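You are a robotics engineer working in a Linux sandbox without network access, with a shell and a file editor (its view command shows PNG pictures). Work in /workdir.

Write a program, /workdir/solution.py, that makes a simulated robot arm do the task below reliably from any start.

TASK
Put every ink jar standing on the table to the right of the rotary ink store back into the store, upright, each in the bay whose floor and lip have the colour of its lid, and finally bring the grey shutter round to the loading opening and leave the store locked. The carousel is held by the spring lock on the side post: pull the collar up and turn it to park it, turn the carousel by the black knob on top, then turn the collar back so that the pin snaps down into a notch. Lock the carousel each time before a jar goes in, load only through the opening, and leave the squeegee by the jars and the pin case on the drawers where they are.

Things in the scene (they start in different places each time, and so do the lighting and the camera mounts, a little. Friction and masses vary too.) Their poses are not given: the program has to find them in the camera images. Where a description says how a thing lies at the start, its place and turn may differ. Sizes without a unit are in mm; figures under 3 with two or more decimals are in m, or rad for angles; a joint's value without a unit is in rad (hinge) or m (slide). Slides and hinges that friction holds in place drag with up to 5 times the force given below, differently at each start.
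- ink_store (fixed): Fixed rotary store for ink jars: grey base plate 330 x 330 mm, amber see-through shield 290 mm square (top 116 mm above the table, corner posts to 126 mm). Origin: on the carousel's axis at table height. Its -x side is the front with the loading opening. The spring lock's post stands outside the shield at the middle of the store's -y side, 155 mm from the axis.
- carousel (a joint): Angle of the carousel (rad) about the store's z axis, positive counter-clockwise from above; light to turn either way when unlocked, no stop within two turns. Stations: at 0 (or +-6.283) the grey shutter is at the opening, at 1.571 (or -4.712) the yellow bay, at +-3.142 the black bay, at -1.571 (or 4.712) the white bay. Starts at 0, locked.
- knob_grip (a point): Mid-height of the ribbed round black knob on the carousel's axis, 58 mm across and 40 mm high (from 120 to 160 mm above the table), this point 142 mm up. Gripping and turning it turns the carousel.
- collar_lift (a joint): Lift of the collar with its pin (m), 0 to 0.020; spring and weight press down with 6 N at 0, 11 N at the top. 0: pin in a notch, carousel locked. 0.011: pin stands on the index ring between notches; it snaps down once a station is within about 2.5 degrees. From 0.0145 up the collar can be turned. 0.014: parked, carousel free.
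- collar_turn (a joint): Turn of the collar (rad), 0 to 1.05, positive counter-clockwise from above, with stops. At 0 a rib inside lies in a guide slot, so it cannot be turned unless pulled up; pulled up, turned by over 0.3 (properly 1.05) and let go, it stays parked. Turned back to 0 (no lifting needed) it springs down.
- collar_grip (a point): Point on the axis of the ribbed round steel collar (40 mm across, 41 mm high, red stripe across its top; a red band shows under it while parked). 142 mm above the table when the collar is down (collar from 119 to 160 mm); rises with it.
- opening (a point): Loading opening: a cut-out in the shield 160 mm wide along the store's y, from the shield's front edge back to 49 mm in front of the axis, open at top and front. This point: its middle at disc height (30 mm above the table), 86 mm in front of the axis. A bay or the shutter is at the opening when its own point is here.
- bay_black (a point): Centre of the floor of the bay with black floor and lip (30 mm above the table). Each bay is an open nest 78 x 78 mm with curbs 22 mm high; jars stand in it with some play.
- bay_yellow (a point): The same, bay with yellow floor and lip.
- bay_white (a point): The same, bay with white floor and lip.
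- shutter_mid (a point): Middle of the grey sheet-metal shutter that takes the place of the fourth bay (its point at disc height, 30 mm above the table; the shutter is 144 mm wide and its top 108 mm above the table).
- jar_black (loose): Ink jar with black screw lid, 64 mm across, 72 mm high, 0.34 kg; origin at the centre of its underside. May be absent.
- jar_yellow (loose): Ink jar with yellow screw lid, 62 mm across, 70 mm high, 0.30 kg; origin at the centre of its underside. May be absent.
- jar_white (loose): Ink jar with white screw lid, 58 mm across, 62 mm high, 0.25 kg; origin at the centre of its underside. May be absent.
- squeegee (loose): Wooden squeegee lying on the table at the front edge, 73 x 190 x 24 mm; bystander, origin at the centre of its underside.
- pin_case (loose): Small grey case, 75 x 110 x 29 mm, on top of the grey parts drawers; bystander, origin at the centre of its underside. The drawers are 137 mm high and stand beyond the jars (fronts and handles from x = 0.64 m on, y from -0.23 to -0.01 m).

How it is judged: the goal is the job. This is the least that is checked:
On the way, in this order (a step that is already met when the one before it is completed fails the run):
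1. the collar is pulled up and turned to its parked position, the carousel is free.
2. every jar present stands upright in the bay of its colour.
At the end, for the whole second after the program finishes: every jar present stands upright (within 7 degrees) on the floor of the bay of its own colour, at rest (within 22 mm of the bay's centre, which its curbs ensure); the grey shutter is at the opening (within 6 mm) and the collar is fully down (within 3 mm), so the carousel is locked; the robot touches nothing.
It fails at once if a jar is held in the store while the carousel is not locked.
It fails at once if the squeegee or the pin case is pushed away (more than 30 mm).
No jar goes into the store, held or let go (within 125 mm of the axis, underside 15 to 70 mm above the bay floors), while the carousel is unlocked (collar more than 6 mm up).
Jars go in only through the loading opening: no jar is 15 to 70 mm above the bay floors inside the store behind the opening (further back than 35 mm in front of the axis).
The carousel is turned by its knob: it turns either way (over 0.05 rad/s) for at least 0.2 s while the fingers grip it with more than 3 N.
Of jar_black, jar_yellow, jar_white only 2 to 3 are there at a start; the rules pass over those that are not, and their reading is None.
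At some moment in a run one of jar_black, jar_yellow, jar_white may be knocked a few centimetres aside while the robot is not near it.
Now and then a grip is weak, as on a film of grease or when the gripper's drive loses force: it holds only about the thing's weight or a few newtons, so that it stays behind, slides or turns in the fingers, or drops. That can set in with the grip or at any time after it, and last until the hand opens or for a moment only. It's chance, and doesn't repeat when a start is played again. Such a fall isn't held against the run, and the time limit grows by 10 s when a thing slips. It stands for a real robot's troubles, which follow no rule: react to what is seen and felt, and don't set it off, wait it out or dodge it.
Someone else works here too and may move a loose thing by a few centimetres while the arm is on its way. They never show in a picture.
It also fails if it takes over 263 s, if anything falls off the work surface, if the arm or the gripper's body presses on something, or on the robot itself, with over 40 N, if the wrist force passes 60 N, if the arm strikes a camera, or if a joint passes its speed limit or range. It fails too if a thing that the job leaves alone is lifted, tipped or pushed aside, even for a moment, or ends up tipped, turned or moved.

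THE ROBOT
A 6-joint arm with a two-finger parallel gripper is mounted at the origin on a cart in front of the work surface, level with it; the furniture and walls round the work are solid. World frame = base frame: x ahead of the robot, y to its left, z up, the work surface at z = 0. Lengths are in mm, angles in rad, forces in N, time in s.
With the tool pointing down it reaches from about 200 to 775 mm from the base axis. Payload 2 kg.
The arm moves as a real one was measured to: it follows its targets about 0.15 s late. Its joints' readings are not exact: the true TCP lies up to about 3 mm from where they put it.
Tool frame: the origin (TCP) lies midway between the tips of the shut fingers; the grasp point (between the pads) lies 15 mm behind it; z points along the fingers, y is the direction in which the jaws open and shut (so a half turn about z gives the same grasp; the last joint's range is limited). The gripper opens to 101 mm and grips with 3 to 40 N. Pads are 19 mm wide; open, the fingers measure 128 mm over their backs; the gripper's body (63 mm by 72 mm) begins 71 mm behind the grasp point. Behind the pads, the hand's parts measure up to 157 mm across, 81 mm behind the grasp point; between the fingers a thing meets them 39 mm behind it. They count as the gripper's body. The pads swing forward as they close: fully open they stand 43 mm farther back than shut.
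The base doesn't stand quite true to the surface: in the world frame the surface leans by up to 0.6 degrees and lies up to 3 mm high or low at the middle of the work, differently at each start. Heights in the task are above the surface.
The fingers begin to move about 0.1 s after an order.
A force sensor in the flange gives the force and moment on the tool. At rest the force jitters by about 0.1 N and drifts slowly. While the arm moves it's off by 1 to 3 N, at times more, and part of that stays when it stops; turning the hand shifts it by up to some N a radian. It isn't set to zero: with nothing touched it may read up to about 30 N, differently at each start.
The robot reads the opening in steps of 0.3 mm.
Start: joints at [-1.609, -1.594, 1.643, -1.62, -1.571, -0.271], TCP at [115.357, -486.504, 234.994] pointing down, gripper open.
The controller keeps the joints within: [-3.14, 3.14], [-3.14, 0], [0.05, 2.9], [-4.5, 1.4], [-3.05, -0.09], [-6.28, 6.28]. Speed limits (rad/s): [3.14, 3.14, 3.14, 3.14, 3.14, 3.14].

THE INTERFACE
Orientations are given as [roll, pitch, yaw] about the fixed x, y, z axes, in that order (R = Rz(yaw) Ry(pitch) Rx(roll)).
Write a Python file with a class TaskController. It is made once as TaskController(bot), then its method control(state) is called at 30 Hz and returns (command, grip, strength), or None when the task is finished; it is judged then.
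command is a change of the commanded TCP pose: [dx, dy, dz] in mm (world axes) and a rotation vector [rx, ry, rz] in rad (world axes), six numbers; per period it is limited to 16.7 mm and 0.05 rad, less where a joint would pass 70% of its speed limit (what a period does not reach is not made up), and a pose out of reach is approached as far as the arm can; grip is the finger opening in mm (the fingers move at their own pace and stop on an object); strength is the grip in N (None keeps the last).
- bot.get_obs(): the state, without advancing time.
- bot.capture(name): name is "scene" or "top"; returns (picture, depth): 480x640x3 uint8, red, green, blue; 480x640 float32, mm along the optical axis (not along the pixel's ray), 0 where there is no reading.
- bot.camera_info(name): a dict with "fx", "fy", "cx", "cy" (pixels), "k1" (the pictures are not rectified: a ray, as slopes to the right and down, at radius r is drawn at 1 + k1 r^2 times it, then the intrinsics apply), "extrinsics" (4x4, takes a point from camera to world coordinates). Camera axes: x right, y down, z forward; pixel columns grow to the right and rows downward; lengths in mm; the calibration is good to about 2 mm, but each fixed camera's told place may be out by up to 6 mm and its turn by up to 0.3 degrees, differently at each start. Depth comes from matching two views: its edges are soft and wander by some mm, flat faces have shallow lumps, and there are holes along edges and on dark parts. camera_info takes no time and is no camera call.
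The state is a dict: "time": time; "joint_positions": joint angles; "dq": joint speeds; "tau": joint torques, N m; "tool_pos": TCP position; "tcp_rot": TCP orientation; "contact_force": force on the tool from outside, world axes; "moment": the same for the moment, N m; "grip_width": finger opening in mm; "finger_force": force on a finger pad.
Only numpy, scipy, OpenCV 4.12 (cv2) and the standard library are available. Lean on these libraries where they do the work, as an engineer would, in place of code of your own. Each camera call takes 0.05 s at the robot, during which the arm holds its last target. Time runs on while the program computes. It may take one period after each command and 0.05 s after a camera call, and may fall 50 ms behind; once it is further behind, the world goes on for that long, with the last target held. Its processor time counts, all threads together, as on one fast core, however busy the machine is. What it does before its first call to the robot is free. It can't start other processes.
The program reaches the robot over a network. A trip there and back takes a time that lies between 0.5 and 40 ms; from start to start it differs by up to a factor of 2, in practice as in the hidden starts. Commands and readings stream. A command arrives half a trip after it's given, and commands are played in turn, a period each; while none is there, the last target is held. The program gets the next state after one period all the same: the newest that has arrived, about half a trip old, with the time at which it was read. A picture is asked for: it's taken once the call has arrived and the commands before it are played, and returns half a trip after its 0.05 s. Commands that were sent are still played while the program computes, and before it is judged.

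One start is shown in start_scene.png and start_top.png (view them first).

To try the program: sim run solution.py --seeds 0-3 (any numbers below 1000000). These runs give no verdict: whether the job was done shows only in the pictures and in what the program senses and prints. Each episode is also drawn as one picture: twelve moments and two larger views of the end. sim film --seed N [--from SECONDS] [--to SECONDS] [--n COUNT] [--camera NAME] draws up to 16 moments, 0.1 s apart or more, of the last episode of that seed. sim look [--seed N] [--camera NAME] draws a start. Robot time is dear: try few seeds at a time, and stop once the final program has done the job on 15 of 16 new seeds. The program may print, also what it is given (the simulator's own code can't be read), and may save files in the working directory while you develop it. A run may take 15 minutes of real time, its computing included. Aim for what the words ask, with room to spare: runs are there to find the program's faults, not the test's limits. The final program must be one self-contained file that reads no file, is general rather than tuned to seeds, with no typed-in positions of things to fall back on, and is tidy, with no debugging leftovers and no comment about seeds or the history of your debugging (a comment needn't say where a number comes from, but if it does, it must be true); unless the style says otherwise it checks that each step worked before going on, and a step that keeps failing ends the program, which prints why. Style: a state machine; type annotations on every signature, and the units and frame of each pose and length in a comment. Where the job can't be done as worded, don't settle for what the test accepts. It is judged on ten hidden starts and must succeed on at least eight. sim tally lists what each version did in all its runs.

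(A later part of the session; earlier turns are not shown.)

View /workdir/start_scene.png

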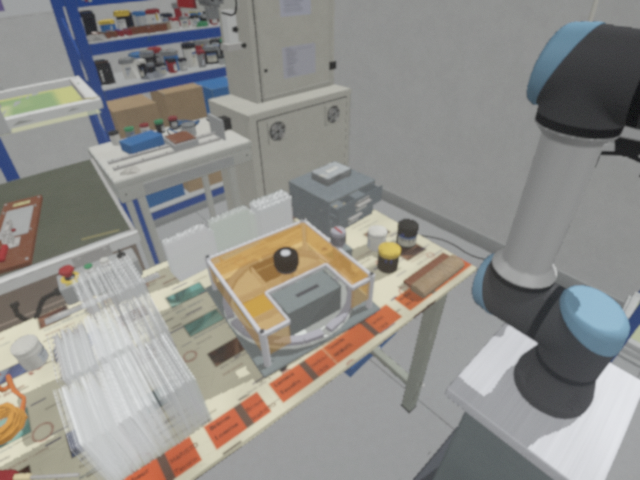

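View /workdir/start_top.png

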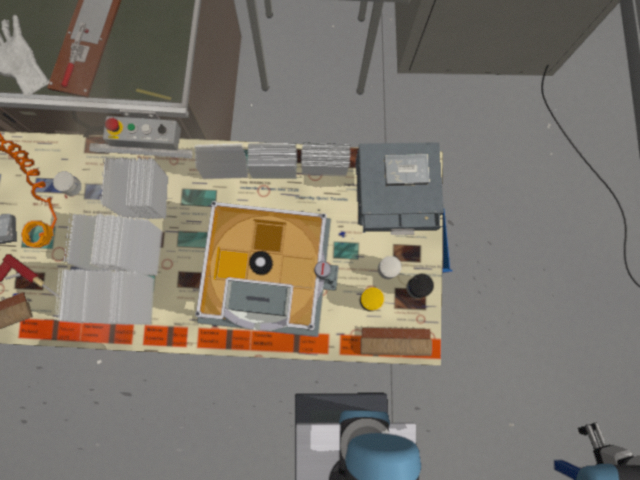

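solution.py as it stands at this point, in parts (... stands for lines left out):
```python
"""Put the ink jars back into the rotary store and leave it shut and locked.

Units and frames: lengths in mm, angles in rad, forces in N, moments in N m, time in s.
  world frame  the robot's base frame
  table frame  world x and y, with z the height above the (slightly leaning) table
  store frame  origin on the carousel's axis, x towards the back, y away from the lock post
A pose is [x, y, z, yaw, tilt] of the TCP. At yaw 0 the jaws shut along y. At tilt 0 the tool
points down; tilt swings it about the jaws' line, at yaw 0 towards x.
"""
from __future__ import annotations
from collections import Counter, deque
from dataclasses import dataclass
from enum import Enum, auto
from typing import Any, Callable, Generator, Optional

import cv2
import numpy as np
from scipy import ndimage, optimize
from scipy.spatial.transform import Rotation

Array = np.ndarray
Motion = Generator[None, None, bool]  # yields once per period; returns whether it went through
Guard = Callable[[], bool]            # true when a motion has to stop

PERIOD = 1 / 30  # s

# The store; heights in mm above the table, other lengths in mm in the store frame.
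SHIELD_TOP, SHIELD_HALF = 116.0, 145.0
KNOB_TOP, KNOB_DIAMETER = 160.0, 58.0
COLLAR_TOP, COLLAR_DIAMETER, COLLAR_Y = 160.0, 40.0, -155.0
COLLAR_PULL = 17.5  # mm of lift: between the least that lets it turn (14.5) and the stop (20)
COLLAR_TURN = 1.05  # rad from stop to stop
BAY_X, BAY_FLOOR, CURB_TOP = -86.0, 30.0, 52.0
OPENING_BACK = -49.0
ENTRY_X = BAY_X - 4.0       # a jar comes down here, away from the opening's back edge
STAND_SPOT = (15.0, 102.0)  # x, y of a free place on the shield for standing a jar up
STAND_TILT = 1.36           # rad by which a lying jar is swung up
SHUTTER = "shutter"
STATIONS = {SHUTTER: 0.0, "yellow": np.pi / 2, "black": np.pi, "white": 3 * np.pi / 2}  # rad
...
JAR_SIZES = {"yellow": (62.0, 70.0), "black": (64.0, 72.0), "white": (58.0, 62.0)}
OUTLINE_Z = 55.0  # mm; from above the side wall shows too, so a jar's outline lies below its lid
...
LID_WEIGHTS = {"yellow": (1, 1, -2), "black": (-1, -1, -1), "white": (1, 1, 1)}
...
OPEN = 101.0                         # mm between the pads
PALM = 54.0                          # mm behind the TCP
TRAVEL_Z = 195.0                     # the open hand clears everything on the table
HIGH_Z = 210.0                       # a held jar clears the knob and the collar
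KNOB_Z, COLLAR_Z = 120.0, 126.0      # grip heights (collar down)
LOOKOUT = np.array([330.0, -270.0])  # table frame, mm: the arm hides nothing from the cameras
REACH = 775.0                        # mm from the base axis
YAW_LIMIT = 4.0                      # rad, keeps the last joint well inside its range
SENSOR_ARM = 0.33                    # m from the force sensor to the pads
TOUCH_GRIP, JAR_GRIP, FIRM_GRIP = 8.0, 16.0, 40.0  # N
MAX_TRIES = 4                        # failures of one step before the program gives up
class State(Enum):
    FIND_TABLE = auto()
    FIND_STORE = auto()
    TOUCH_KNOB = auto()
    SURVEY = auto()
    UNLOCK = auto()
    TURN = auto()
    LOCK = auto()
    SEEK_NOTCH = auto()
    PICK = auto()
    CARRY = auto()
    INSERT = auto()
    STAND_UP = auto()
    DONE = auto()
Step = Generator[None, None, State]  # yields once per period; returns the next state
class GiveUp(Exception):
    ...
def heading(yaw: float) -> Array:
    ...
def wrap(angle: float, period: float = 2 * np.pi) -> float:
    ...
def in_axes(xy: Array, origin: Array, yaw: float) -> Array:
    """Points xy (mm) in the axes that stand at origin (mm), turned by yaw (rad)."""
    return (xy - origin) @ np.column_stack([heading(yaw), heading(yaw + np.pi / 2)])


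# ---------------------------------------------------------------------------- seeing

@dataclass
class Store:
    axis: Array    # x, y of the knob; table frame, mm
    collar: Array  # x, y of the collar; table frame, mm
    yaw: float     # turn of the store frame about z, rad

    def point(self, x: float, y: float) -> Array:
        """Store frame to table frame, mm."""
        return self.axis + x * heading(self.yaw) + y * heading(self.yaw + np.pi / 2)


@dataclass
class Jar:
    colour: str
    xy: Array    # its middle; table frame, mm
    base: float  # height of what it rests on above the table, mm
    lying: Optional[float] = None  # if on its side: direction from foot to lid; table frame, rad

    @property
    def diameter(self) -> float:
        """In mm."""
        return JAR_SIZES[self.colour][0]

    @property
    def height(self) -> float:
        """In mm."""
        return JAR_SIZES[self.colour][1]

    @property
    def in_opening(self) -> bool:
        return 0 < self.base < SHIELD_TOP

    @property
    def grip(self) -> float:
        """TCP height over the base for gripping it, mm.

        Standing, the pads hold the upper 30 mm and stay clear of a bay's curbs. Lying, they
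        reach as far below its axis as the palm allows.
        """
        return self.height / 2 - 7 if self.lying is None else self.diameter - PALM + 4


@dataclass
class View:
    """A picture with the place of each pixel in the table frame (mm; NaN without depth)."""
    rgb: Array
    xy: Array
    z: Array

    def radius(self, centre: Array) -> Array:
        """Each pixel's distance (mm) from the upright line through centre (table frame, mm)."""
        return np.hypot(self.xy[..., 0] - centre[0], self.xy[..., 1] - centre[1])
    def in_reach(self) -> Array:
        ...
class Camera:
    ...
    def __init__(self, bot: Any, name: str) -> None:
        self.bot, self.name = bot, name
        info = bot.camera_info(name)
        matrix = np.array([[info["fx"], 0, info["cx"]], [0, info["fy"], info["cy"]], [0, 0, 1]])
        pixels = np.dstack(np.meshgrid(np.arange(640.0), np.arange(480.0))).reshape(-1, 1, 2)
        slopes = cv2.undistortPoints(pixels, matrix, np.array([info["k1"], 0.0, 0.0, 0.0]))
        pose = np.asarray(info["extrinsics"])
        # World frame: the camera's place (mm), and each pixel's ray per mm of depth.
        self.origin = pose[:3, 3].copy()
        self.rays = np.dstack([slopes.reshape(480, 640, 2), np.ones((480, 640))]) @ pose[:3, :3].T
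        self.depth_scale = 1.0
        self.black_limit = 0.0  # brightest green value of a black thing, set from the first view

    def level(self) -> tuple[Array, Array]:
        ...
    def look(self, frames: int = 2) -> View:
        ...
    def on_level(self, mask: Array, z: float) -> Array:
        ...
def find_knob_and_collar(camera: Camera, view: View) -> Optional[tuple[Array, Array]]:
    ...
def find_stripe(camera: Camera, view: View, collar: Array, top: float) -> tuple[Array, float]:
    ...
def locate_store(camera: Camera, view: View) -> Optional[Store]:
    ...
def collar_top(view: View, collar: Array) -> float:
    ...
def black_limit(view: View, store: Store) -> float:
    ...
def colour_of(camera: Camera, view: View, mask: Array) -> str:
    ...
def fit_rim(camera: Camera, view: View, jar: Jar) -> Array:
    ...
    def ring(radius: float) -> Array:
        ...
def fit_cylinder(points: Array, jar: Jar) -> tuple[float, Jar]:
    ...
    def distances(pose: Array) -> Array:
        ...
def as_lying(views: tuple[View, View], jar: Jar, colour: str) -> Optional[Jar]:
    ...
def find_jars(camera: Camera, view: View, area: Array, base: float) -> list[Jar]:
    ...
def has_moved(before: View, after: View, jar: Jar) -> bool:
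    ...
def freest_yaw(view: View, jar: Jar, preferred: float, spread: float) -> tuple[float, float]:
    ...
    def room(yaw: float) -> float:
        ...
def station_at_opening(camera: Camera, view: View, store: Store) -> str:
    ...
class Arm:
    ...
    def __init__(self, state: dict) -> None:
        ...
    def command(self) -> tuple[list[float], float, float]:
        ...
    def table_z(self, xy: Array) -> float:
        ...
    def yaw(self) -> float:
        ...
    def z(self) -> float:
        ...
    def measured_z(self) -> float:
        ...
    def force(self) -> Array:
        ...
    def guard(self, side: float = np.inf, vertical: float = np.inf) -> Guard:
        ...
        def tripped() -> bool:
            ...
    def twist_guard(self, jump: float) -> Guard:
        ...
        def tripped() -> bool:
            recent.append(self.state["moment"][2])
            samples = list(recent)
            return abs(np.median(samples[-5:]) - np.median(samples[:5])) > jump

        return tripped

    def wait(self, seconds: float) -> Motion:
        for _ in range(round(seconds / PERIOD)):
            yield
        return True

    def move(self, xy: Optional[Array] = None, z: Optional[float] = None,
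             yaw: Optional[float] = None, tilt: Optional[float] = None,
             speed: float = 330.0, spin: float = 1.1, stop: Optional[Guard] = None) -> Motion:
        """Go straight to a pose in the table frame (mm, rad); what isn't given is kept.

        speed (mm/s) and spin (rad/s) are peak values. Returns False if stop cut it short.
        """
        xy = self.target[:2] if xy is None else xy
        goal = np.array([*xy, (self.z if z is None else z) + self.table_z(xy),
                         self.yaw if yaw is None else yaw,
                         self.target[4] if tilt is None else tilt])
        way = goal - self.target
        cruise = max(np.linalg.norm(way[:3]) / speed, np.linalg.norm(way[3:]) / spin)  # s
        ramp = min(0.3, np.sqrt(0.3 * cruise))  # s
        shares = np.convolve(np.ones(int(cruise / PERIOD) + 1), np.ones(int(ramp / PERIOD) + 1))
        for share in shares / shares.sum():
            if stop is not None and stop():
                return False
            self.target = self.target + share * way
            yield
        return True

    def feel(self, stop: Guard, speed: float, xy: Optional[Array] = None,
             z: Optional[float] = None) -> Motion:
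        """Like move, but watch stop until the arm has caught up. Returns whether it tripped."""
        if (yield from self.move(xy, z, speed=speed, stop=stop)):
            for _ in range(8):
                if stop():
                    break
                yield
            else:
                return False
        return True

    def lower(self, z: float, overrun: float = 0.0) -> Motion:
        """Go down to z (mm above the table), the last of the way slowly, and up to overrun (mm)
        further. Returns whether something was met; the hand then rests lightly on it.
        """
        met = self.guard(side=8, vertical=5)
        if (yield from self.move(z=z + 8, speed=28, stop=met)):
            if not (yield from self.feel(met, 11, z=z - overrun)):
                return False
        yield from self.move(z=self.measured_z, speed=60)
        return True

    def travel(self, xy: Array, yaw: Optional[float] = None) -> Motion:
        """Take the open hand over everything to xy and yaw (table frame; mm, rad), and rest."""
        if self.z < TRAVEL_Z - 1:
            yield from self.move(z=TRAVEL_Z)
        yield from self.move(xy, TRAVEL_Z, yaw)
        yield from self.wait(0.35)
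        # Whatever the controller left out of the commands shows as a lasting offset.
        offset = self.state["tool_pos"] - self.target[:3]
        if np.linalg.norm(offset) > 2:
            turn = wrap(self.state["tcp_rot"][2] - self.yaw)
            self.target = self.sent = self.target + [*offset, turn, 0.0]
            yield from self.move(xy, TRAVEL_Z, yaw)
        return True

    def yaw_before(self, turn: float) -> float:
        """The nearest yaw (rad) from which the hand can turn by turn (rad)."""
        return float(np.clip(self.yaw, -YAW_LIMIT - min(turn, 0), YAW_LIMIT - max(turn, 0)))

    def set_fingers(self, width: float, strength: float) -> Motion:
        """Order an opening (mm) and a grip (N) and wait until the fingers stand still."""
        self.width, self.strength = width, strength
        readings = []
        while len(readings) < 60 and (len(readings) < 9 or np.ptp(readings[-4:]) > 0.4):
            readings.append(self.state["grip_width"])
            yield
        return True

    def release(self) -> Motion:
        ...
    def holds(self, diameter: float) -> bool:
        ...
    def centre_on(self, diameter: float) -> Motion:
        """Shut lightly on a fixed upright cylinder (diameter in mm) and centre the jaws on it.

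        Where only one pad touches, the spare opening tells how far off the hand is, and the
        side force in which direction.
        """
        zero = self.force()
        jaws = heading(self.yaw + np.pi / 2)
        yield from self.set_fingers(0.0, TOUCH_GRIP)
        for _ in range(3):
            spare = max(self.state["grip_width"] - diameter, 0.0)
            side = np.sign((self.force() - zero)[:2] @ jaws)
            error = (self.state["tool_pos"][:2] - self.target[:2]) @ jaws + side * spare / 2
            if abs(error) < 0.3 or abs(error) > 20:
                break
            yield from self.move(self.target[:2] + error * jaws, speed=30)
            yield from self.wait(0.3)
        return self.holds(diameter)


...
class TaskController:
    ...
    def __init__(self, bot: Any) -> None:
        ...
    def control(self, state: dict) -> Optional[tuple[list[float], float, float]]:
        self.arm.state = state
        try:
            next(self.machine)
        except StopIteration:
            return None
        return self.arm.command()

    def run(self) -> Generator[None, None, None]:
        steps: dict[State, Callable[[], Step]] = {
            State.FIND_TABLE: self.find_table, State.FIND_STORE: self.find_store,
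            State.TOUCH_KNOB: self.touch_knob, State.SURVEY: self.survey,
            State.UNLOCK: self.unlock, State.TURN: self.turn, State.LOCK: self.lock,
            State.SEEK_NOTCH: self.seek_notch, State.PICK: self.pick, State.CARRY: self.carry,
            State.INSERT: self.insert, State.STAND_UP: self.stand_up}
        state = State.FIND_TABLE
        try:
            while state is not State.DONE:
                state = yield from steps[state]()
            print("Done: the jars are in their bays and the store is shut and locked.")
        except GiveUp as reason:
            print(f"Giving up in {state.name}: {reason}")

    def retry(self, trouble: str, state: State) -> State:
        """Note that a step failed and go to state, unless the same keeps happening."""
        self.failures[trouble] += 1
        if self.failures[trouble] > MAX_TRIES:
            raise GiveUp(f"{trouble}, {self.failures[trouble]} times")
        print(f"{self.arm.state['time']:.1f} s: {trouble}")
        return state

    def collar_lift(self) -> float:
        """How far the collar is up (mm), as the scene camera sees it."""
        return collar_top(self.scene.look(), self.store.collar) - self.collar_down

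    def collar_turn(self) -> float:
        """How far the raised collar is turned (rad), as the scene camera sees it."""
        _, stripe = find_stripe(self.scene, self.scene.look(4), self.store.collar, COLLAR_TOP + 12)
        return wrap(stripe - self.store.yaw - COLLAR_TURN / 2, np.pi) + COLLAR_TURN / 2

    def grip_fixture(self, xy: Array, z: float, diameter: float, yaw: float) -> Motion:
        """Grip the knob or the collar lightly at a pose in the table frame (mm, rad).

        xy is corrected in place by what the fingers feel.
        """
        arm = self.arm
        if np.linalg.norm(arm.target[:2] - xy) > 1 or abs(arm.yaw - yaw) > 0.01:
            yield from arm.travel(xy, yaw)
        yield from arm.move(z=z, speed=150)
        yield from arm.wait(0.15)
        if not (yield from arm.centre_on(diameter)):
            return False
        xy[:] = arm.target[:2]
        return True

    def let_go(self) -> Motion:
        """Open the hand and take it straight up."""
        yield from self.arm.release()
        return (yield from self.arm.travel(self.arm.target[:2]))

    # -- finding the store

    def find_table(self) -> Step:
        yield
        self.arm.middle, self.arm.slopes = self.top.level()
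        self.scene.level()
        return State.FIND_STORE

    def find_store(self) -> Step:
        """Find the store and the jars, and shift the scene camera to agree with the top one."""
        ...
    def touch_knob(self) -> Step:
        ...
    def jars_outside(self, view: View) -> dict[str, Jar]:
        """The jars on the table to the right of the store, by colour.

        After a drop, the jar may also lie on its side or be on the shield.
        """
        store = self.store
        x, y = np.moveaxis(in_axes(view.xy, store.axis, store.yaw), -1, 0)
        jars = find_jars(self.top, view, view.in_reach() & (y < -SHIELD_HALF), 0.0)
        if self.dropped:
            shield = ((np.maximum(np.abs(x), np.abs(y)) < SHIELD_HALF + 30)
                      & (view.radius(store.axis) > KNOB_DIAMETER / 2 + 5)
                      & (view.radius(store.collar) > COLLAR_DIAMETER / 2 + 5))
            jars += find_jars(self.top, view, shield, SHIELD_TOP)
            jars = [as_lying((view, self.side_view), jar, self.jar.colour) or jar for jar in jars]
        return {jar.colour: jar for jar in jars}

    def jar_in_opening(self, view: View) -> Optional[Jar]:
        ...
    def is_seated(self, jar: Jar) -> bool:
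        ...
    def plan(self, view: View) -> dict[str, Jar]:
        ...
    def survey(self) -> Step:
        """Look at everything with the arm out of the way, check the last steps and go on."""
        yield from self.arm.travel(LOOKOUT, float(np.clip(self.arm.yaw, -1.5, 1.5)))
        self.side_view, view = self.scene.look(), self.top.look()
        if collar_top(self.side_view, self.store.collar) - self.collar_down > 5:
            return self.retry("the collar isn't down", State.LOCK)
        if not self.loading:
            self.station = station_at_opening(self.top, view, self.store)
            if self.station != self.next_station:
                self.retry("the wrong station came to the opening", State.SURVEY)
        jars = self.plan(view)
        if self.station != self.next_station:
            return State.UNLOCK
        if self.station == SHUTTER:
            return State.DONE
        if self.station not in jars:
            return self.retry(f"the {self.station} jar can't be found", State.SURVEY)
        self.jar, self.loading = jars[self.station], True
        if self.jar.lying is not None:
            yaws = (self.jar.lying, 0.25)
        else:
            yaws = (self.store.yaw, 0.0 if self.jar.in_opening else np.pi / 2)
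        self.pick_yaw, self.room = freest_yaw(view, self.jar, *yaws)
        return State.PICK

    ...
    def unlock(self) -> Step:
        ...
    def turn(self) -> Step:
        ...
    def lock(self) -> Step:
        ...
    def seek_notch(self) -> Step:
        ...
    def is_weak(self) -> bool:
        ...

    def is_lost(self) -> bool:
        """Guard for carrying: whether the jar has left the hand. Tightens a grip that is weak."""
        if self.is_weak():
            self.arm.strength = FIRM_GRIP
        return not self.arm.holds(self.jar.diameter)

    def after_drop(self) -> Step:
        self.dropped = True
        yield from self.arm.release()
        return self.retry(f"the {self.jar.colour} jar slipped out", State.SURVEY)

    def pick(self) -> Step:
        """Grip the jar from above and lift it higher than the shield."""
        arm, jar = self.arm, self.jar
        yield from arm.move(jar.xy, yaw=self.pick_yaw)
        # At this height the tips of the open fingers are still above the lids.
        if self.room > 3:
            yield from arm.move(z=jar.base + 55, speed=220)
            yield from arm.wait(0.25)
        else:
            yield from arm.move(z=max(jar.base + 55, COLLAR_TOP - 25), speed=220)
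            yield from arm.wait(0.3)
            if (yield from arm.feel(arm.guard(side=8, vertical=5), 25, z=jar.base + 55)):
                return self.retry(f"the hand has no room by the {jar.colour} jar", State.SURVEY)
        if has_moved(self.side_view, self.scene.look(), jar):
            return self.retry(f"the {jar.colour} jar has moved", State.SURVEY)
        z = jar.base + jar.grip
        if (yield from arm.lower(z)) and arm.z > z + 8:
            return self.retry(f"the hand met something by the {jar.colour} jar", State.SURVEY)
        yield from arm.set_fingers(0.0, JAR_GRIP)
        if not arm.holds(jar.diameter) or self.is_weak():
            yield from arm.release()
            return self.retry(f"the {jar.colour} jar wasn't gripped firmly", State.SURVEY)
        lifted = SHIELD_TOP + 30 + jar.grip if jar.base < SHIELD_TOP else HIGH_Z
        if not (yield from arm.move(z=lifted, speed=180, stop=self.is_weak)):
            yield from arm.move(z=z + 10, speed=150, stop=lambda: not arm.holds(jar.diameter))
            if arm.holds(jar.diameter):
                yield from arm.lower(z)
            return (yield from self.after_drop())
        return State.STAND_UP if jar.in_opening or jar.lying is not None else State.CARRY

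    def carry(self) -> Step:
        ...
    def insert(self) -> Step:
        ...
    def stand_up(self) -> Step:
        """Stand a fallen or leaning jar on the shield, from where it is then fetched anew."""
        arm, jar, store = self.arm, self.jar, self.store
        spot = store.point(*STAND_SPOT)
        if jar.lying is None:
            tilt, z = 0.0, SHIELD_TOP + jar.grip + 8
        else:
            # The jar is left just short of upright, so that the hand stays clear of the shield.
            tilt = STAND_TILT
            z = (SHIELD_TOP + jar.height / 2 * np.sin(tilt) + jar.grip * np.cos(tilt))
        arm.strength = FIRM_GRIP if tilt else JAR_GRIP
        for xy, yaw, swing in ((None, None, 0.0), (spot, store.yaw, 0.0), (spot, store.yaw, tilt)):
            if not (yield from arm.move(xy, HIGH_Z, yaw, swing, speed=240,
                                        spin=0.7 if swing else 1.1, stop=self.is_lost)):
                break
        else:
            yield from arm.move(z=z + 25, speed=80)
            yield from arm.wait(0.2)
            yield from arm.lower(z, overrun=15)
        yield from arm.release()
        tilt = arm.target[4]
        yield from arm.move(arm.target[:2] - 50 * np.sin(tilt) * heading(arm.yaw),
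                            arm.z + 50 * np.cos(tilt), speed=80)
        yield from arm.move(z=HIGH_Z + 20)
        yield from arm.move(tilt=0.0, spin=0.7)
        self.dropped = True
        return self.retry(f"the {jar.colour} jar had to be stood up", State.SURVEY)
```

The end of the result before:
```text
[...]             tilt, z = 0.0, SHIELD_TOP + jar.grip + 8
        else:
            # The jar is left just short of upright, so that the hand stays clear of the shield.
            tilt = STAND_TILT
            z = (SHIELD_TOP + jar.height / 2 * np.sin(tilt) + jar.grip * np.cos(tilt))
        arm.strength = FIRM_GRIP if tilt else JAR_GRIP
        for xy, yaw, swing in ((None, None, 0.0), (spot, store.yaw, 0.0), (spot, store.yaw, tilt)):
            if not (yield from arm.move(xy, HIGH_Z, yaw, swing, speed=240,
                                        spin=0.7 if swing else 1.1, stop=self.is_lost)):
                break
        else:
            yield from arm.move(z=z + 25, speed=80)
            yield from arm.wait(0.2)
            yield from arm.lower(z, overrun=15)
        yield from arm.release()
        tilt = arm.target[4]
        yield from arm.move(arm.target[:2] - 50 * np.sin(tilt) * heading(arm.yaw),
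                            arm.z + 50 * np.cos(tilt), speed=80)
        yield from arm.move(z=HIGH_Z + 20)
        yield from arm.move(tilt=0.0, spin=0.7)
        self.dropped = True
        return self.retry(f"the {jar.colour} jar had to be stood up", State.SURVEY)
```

```bash
cd /workdir; python3 - <<'E'
s=open('solution.py').read()
def rep(a,b):
    global s
    assert s.count(a)==1,a
    s=s.replace(a,b)
rep('''Units and frames: lengths in mm, angles in rad, forces in N, moments in N m, time in s.
''','''Units, for bare numbers too: lengths in mm, angles in rad, forces in N, moments in N m, time in s.
Frames (places and heights are in the table frame unless another is named):
''')
rep('''Motion = Generator[None, None, bool]  # yields once per period; returns whether it went through
Guard = Callable[[], bool]            # true when a motion has to stop
''','''Action = Generator[None, None, None]   # yields once per control period
Attempt = Generator[None, None, bool]  # the same, and returns how it turned out
Guard = Callable[[], bool]             # true when a motion has to stop
''')
rep('''    def wait(self, seconds: float) -> Motion:
        for _ in range(round(seconds / PERIOD)):
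            yield
        return True
''','''    def wait(self, seconds: float) -> Action:
        for _ in range(round(seconds / PERIOD)):
            yield
''')
rep('''    def feel(self, stop: Guard, speed: float, xy: Optional[Array] = None,
             z: Optional[float] = None) -> Motion:
        """Like move, but watch stop until the arm has caught up. Returns whether it tripped."""
        if (yield from self.move(xy, z, speed=speed, stop=stop)):
            for _ in range(8):
                if stop():
                    break
                yield
            else:
                return False
        return True
''','''    def feel(self, stop: Guard, speed: float, z: float) -> Attempt:
        """Go to z (mm above the table) at speed (mm/s), watching stop until the arm has caught
        up. Returns whether stop tripped.
        """
        if not (yield from self.move(z=z, speed=speed, stop=stop)):
            return True
        for _ in range(8):
            if stop():
                return True
            yield
        return False
''')
rep("yaw: Optional[float] = None) -> Motion:","yaw: Optional[float] = None) -> Action:")
rep('''            yield from self.move(xy, TRAVEL_Z, yaw)
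        return True
''','''            yield from self.move(xy, TRAVEL_Z, yaw)
''')
rep("strength: float) -> Motion:","strength: float) -> Action:")
rep('''            yield
        return True

    def release(self) -> Motion:
        return (yield from self.set_fingers(OPEN, self.strength))
''','''            yield

    def release(self) -> Action:
        yield from self.set_fingers(OPEN, self.strength)
''')
rep("def let_go(self) -> Motion:","def let_go(self) -> Action:")
rep("return (yield from self.arm.travel(self.arm.target[:2]))","yield from self.arm.travel(self.arm.target[:2])")
rep("def run(self) -> Generator[None, None, None]:\n","def run(self) -> Action:\n        \"\"\"Carry out one state after another until the job is done or given up.\"\"\"\n")
s=s.replace("-> Motion","-> Attempt")
rep("        side force in which direction.\n","        side force in which direction. Returns whether the cylinder is held.\n")
rep("        xy is corrected in place by what the fingers feel.\n","        xy is corrected in place by what the fingers feel. Returns whether it is held.\n")
rep('''    def retry(self, trouble: str, state: State) -> State:
        """Note that a step failed and go to state, unless the same keeps happening."""
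''','''    def report(self, trouble: str) -> None:
        """Note that a step failed, and give up if the same keeps happening."""
''')
rep('''{trouble}")
        return state
''','''{trouble}")

    def retry(self, trouble: str, state: State) -> State:
        """Report a failed step and go on with state."""
        self.report(trouble)
        return state
''')
rep('''self.retry("the wrong station came to the opening", State.SURVEY)''','''self.report("the wrong station came to the opening")''')
rep('''    def find_table(self) -> Step:
''','''    def find_table(self) -> Step:
        """Level both cameras, and the arm's heights, on the table."""
''')
rep('''    def after_drop(self) -> Step:
''','''    def after_drop(self) -> Step:
        """Open the hand and go and see where the jar has ended up."""
''')
rep('''        jars = find_jars(self.top, view, view.in_reach() & (y < -SHIELD_HALF), 0.0)
        if self.dropped:
            shield = ((np.maximum(np.abs(x), np.abs(y)) < SHIELD_HALF + 30)
''','''        beyond_shield = np.maximum(np.abs(x), np.abs(y)) - SHIELD_HALF
        jars = find_jars(self.top, view, view.in_reach() & (y < 0) & (beyond_shield > 0), 0.0)
        if self.dropped:
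            shield = ((beyond_shield < 30)
''')
rep("z = (SHIELD_TOP + jar.height / 2 * np.sin(tilt) + jar.grip * np.cos(tilt))","z = SHIELD_TOP + jar.height / 2 * np.sin(tilt) + jar.grip * np.cos(tilt)")
rep('''        # At this height the tips of the open fingers are still above the lids.
        if self.room > 3:
            yield from arm.move(z=jar.base + 55, speed=220)
            yield from arm.wait(0.25)
        else:
            yield from arm.move(z=max(jar.base + 55, COLLAR_TOP - 25), speed=220)
            yield from arm.wait(0.3)
            if (yield from arm.feel(arm.guard(side=8, vertical=5), 25, z=jar.base + 55)):
''','''        hover = jar.base + 55  # TCP height (mm) at which the open fingers still clear the lids
        if self.room > 3:
            yield from arm.move(z=hover, speed=220)
            yield from arm.wait(0.25)
        else:
            yield from arm.move(z=max(hover, COLLAR_TOP - 25), speed=220)
            yield from arm.wait(0.3)
            if (yield from arm.feel(arm.guard(side=8, vertical=5), 25, z=hover)):
''')
rep('''stop=self.is_weak)):
''','''stop=self.is_weak)):
            # The grip is failing: put the jar back if it is still in the hand.
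''')
rep('''        tilt = arm.target[4]
''','''        tilt = arm.target[4]  # as far as it got; the hand backs away along its own axis
''')
rep('''    """A picture with the place of each pixel in the table frame (mm; NaN without depth)."""
''','''    """A picture with the place of each pixel in the table frame (mm; NaN without depth)."""

''')
rep("        # World frame: the camera's place (mm), and each pixel's ray per mm of depth.\n","        # The camera's place (mm) and each pixel's ray per mm of depth; world frame until levelled.\n")
open('solution.py','w').write(s)
E
awk 'length>100{print FNR}' solution.py; python3 v14.py | tail -26 | head -25 | sort | uniq -c | sort -rn | head -30; time sim run solution.py --seeds 100-107
```

```text
      8 S:bwy S:bwy S:bwy Y:bwy Y:bw B:bw B:w W:w W: S:
      2 S:wy S:wy S:wy Y:wy Y:w W:w W: S:
      2 S:by S:by S:by Y:by Y:b B:b B: S:
      2 S:bwy S:bwy S:bwy Y:bwy Y:bw Y:bw Y:bw Y:bw Y:bw Y:bw Y:bw Y:bw Y:bw
      1 {'white': (1.41, 2.83), 'black': (0.37, 0.76), 'yellow': (1.71, 2.48)}
      1 S:by S:by S:by Y:by Y:by Y:b Y:b Y:b Y:b Y:b Y:b Y:b Y:b Y:b
      1 S:by S:by S:by Y:by Y:b Y:b Y:b Y:b Y:b Y:b Y:b Y:b Y:b
      1 S:by S:by S:by Y:by Y:b Y:b Y:b
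      1 S:by S:by S:by Y:by Y:b B:b B: B: S:
      1 S:by S:by S:by
      1 S:bwy S:bwy S:bwy Y:bwy Y:bwy Y:bw B:bw B:bw B:w B:w W:w W:w W:w W: W: S:
      1 S:bwy S:bwy S:bwy Y:bwy Y:bw Y:bw B:bw B:w W:w W: S:
      1 S:bwy S:bwy S:bwy Y:bwy Y:bw B:bw B:w B:w B:w W:w W: S:
      1 S:bwy S:bwy S:bwy Y:bwy Y:bw
      1 S:bwy S:bwy S:bwy S:bwy Y:bwy Y:bw B:bw B:w W:w W: S:
seed 100: ran (163.93 s, 1.7 s of it while the program computed)
  peaks (forces smoothed over 0.04 s; joint_speed as a share of its limit): {'wrist_N': 56.58, 'joint_speed': 0.55}; upsets: ['jar_white knocked at 7.6 s']
  printed:
    112.6 s: the hand met something by the white jar
    124.9 s: the hand met something by the white jar
    137.6 s: the hand met something by the white jar
    150.0 s: the hand met something by the white jar
    Giving up in PICK: the hand met something by the white jar, 5 times
seed 101: ran (126.34 s, 0.86 s of it while the program computed)
  peaks (forces smoothed over 0.04 s; joint_speed as a share of its limit): {'wrist_N': 14.23, 'joint_speed': 0.58}; upsets: ['jar_black knocked at 28.5 s']
  printed:
    Done: the jars are in their bays and the store is shut and locked.
seed 102: ran (167.15 s, 1.4 s of it while the program computed)
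  peaks (forces smoothed over 0.04 s; joint_speed as a share of its limit): {'wrist_N': 15.16, 'joint_speed': 0.52}; upsets: ['jar_yellow knocked at 10.1 s', 'jar_black was moved 26 mm at 16.2 s']
  printed:
    Done: the jars are in their bays and the store is shut and locked.
seed 103: ran (125.2 s, 1.0 s of it while the program computed)
  peaks (forces smoothed over 0.04 s; joint_speed as a share of its limit): {'wrist_N': 14.49, 'joint_speed': 0.56}; upsets: ['jar_black was moved 18 mm at 3.2 s', 'jar_white knocked at 21.9 s']
  printed:
    Done: the jars are in their bays and the store is shut and locked.
seed 104: ran (168.91 s, 0.72 s of it while the program computed)
  peaks (forces smoothed over 0.04 s; joint_speed as a share of its limit): {'wrist_N': 14.43, 'joint_speed': 0.54}; upsets: ['jar_black knocked at 27.2 s']
  printed:
    Done: the jars are in their bays and the store is shut and locked.
seed 105: ran (128.42 s, 0.57 s of it while the program computed)
  peaks (forces smoothed over 0.04 s; joint_speed as a share of its limit): {'wrist_N': 14.8, 'joint_speed': 0.57}; upsets: ['jar_black knocked at 27.3 s', 'jar_black was moved 29 mm at 36.8 s']
  printed:
    Done: the jars are in their bays and the store is shut and locked.
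seed 106: ran (127.93 s, 0.37 s of it while the program computed)
  peaks (forces smoothed over 0.04 s; joint_speed as a share of its limit): {'wrist_N': 14.44, 'joint_speed': 0.58}; upsets: ['jar_black knocked at 44.5 s']
  printed:
    Done: the jars are in their bays and the store is shut and locked.
seed 107: ran (165.5 s, 0.97 s of it while the program computed)
  peaks (forces smoothed over 0.04 s; joint_speed as a share of its limit): {'wrist_N': 14.27, 'joint_speed': 0.51}; upsets: ['jar_yellow knocked at 52.7 s']
  printed:
    Done: the jars are in their bays and the store is shut and locked.
seed 100 drawn, picture: /workdir/pics/film_50_100.png
seed 101 drawn, picture: /workdir/pics/film_50_101.png
seed 102 drawn, picture: /workdir/pics/film_50_102.png
seed 103 drawn, picture: /workdir/pics/film_50_103.png
seed 104 drawn, picture: /workdir/pics/film_50_104.png
seed 105 drawn, picture: /workdir/pics/film_50_105.png
seed 106 drawn, picture: /workdir/pics/film_50_106.png
seed 107 drawn, picture: /workdir/pics/film_50_107.png
8 run

real	9m14.304s
user	0m0.026s
sys	0m0.007s
```

View /workdir/pics/film_50_100.png

```bash
cd /workdir; sim film --seed 100 --from 111 --to 112.6 --n 4; sim film --seed 100 --from 100 --to 104 --n 2 --camera top
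```

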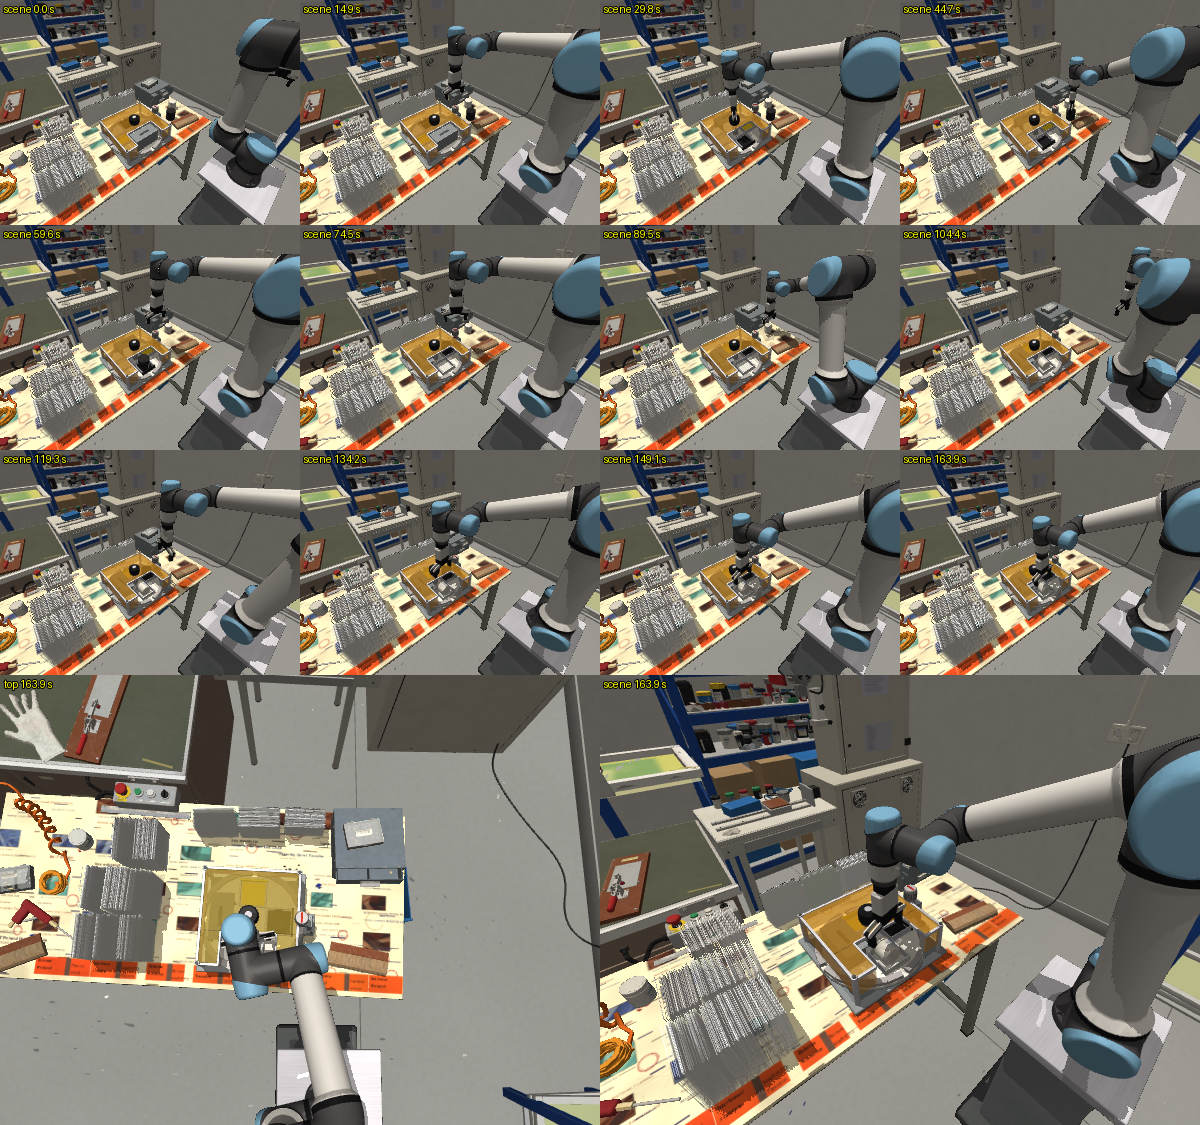

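```text
picture: /workdir/pics/part_3_100.png
picture: /workdir/pics/part_4_100.png
```

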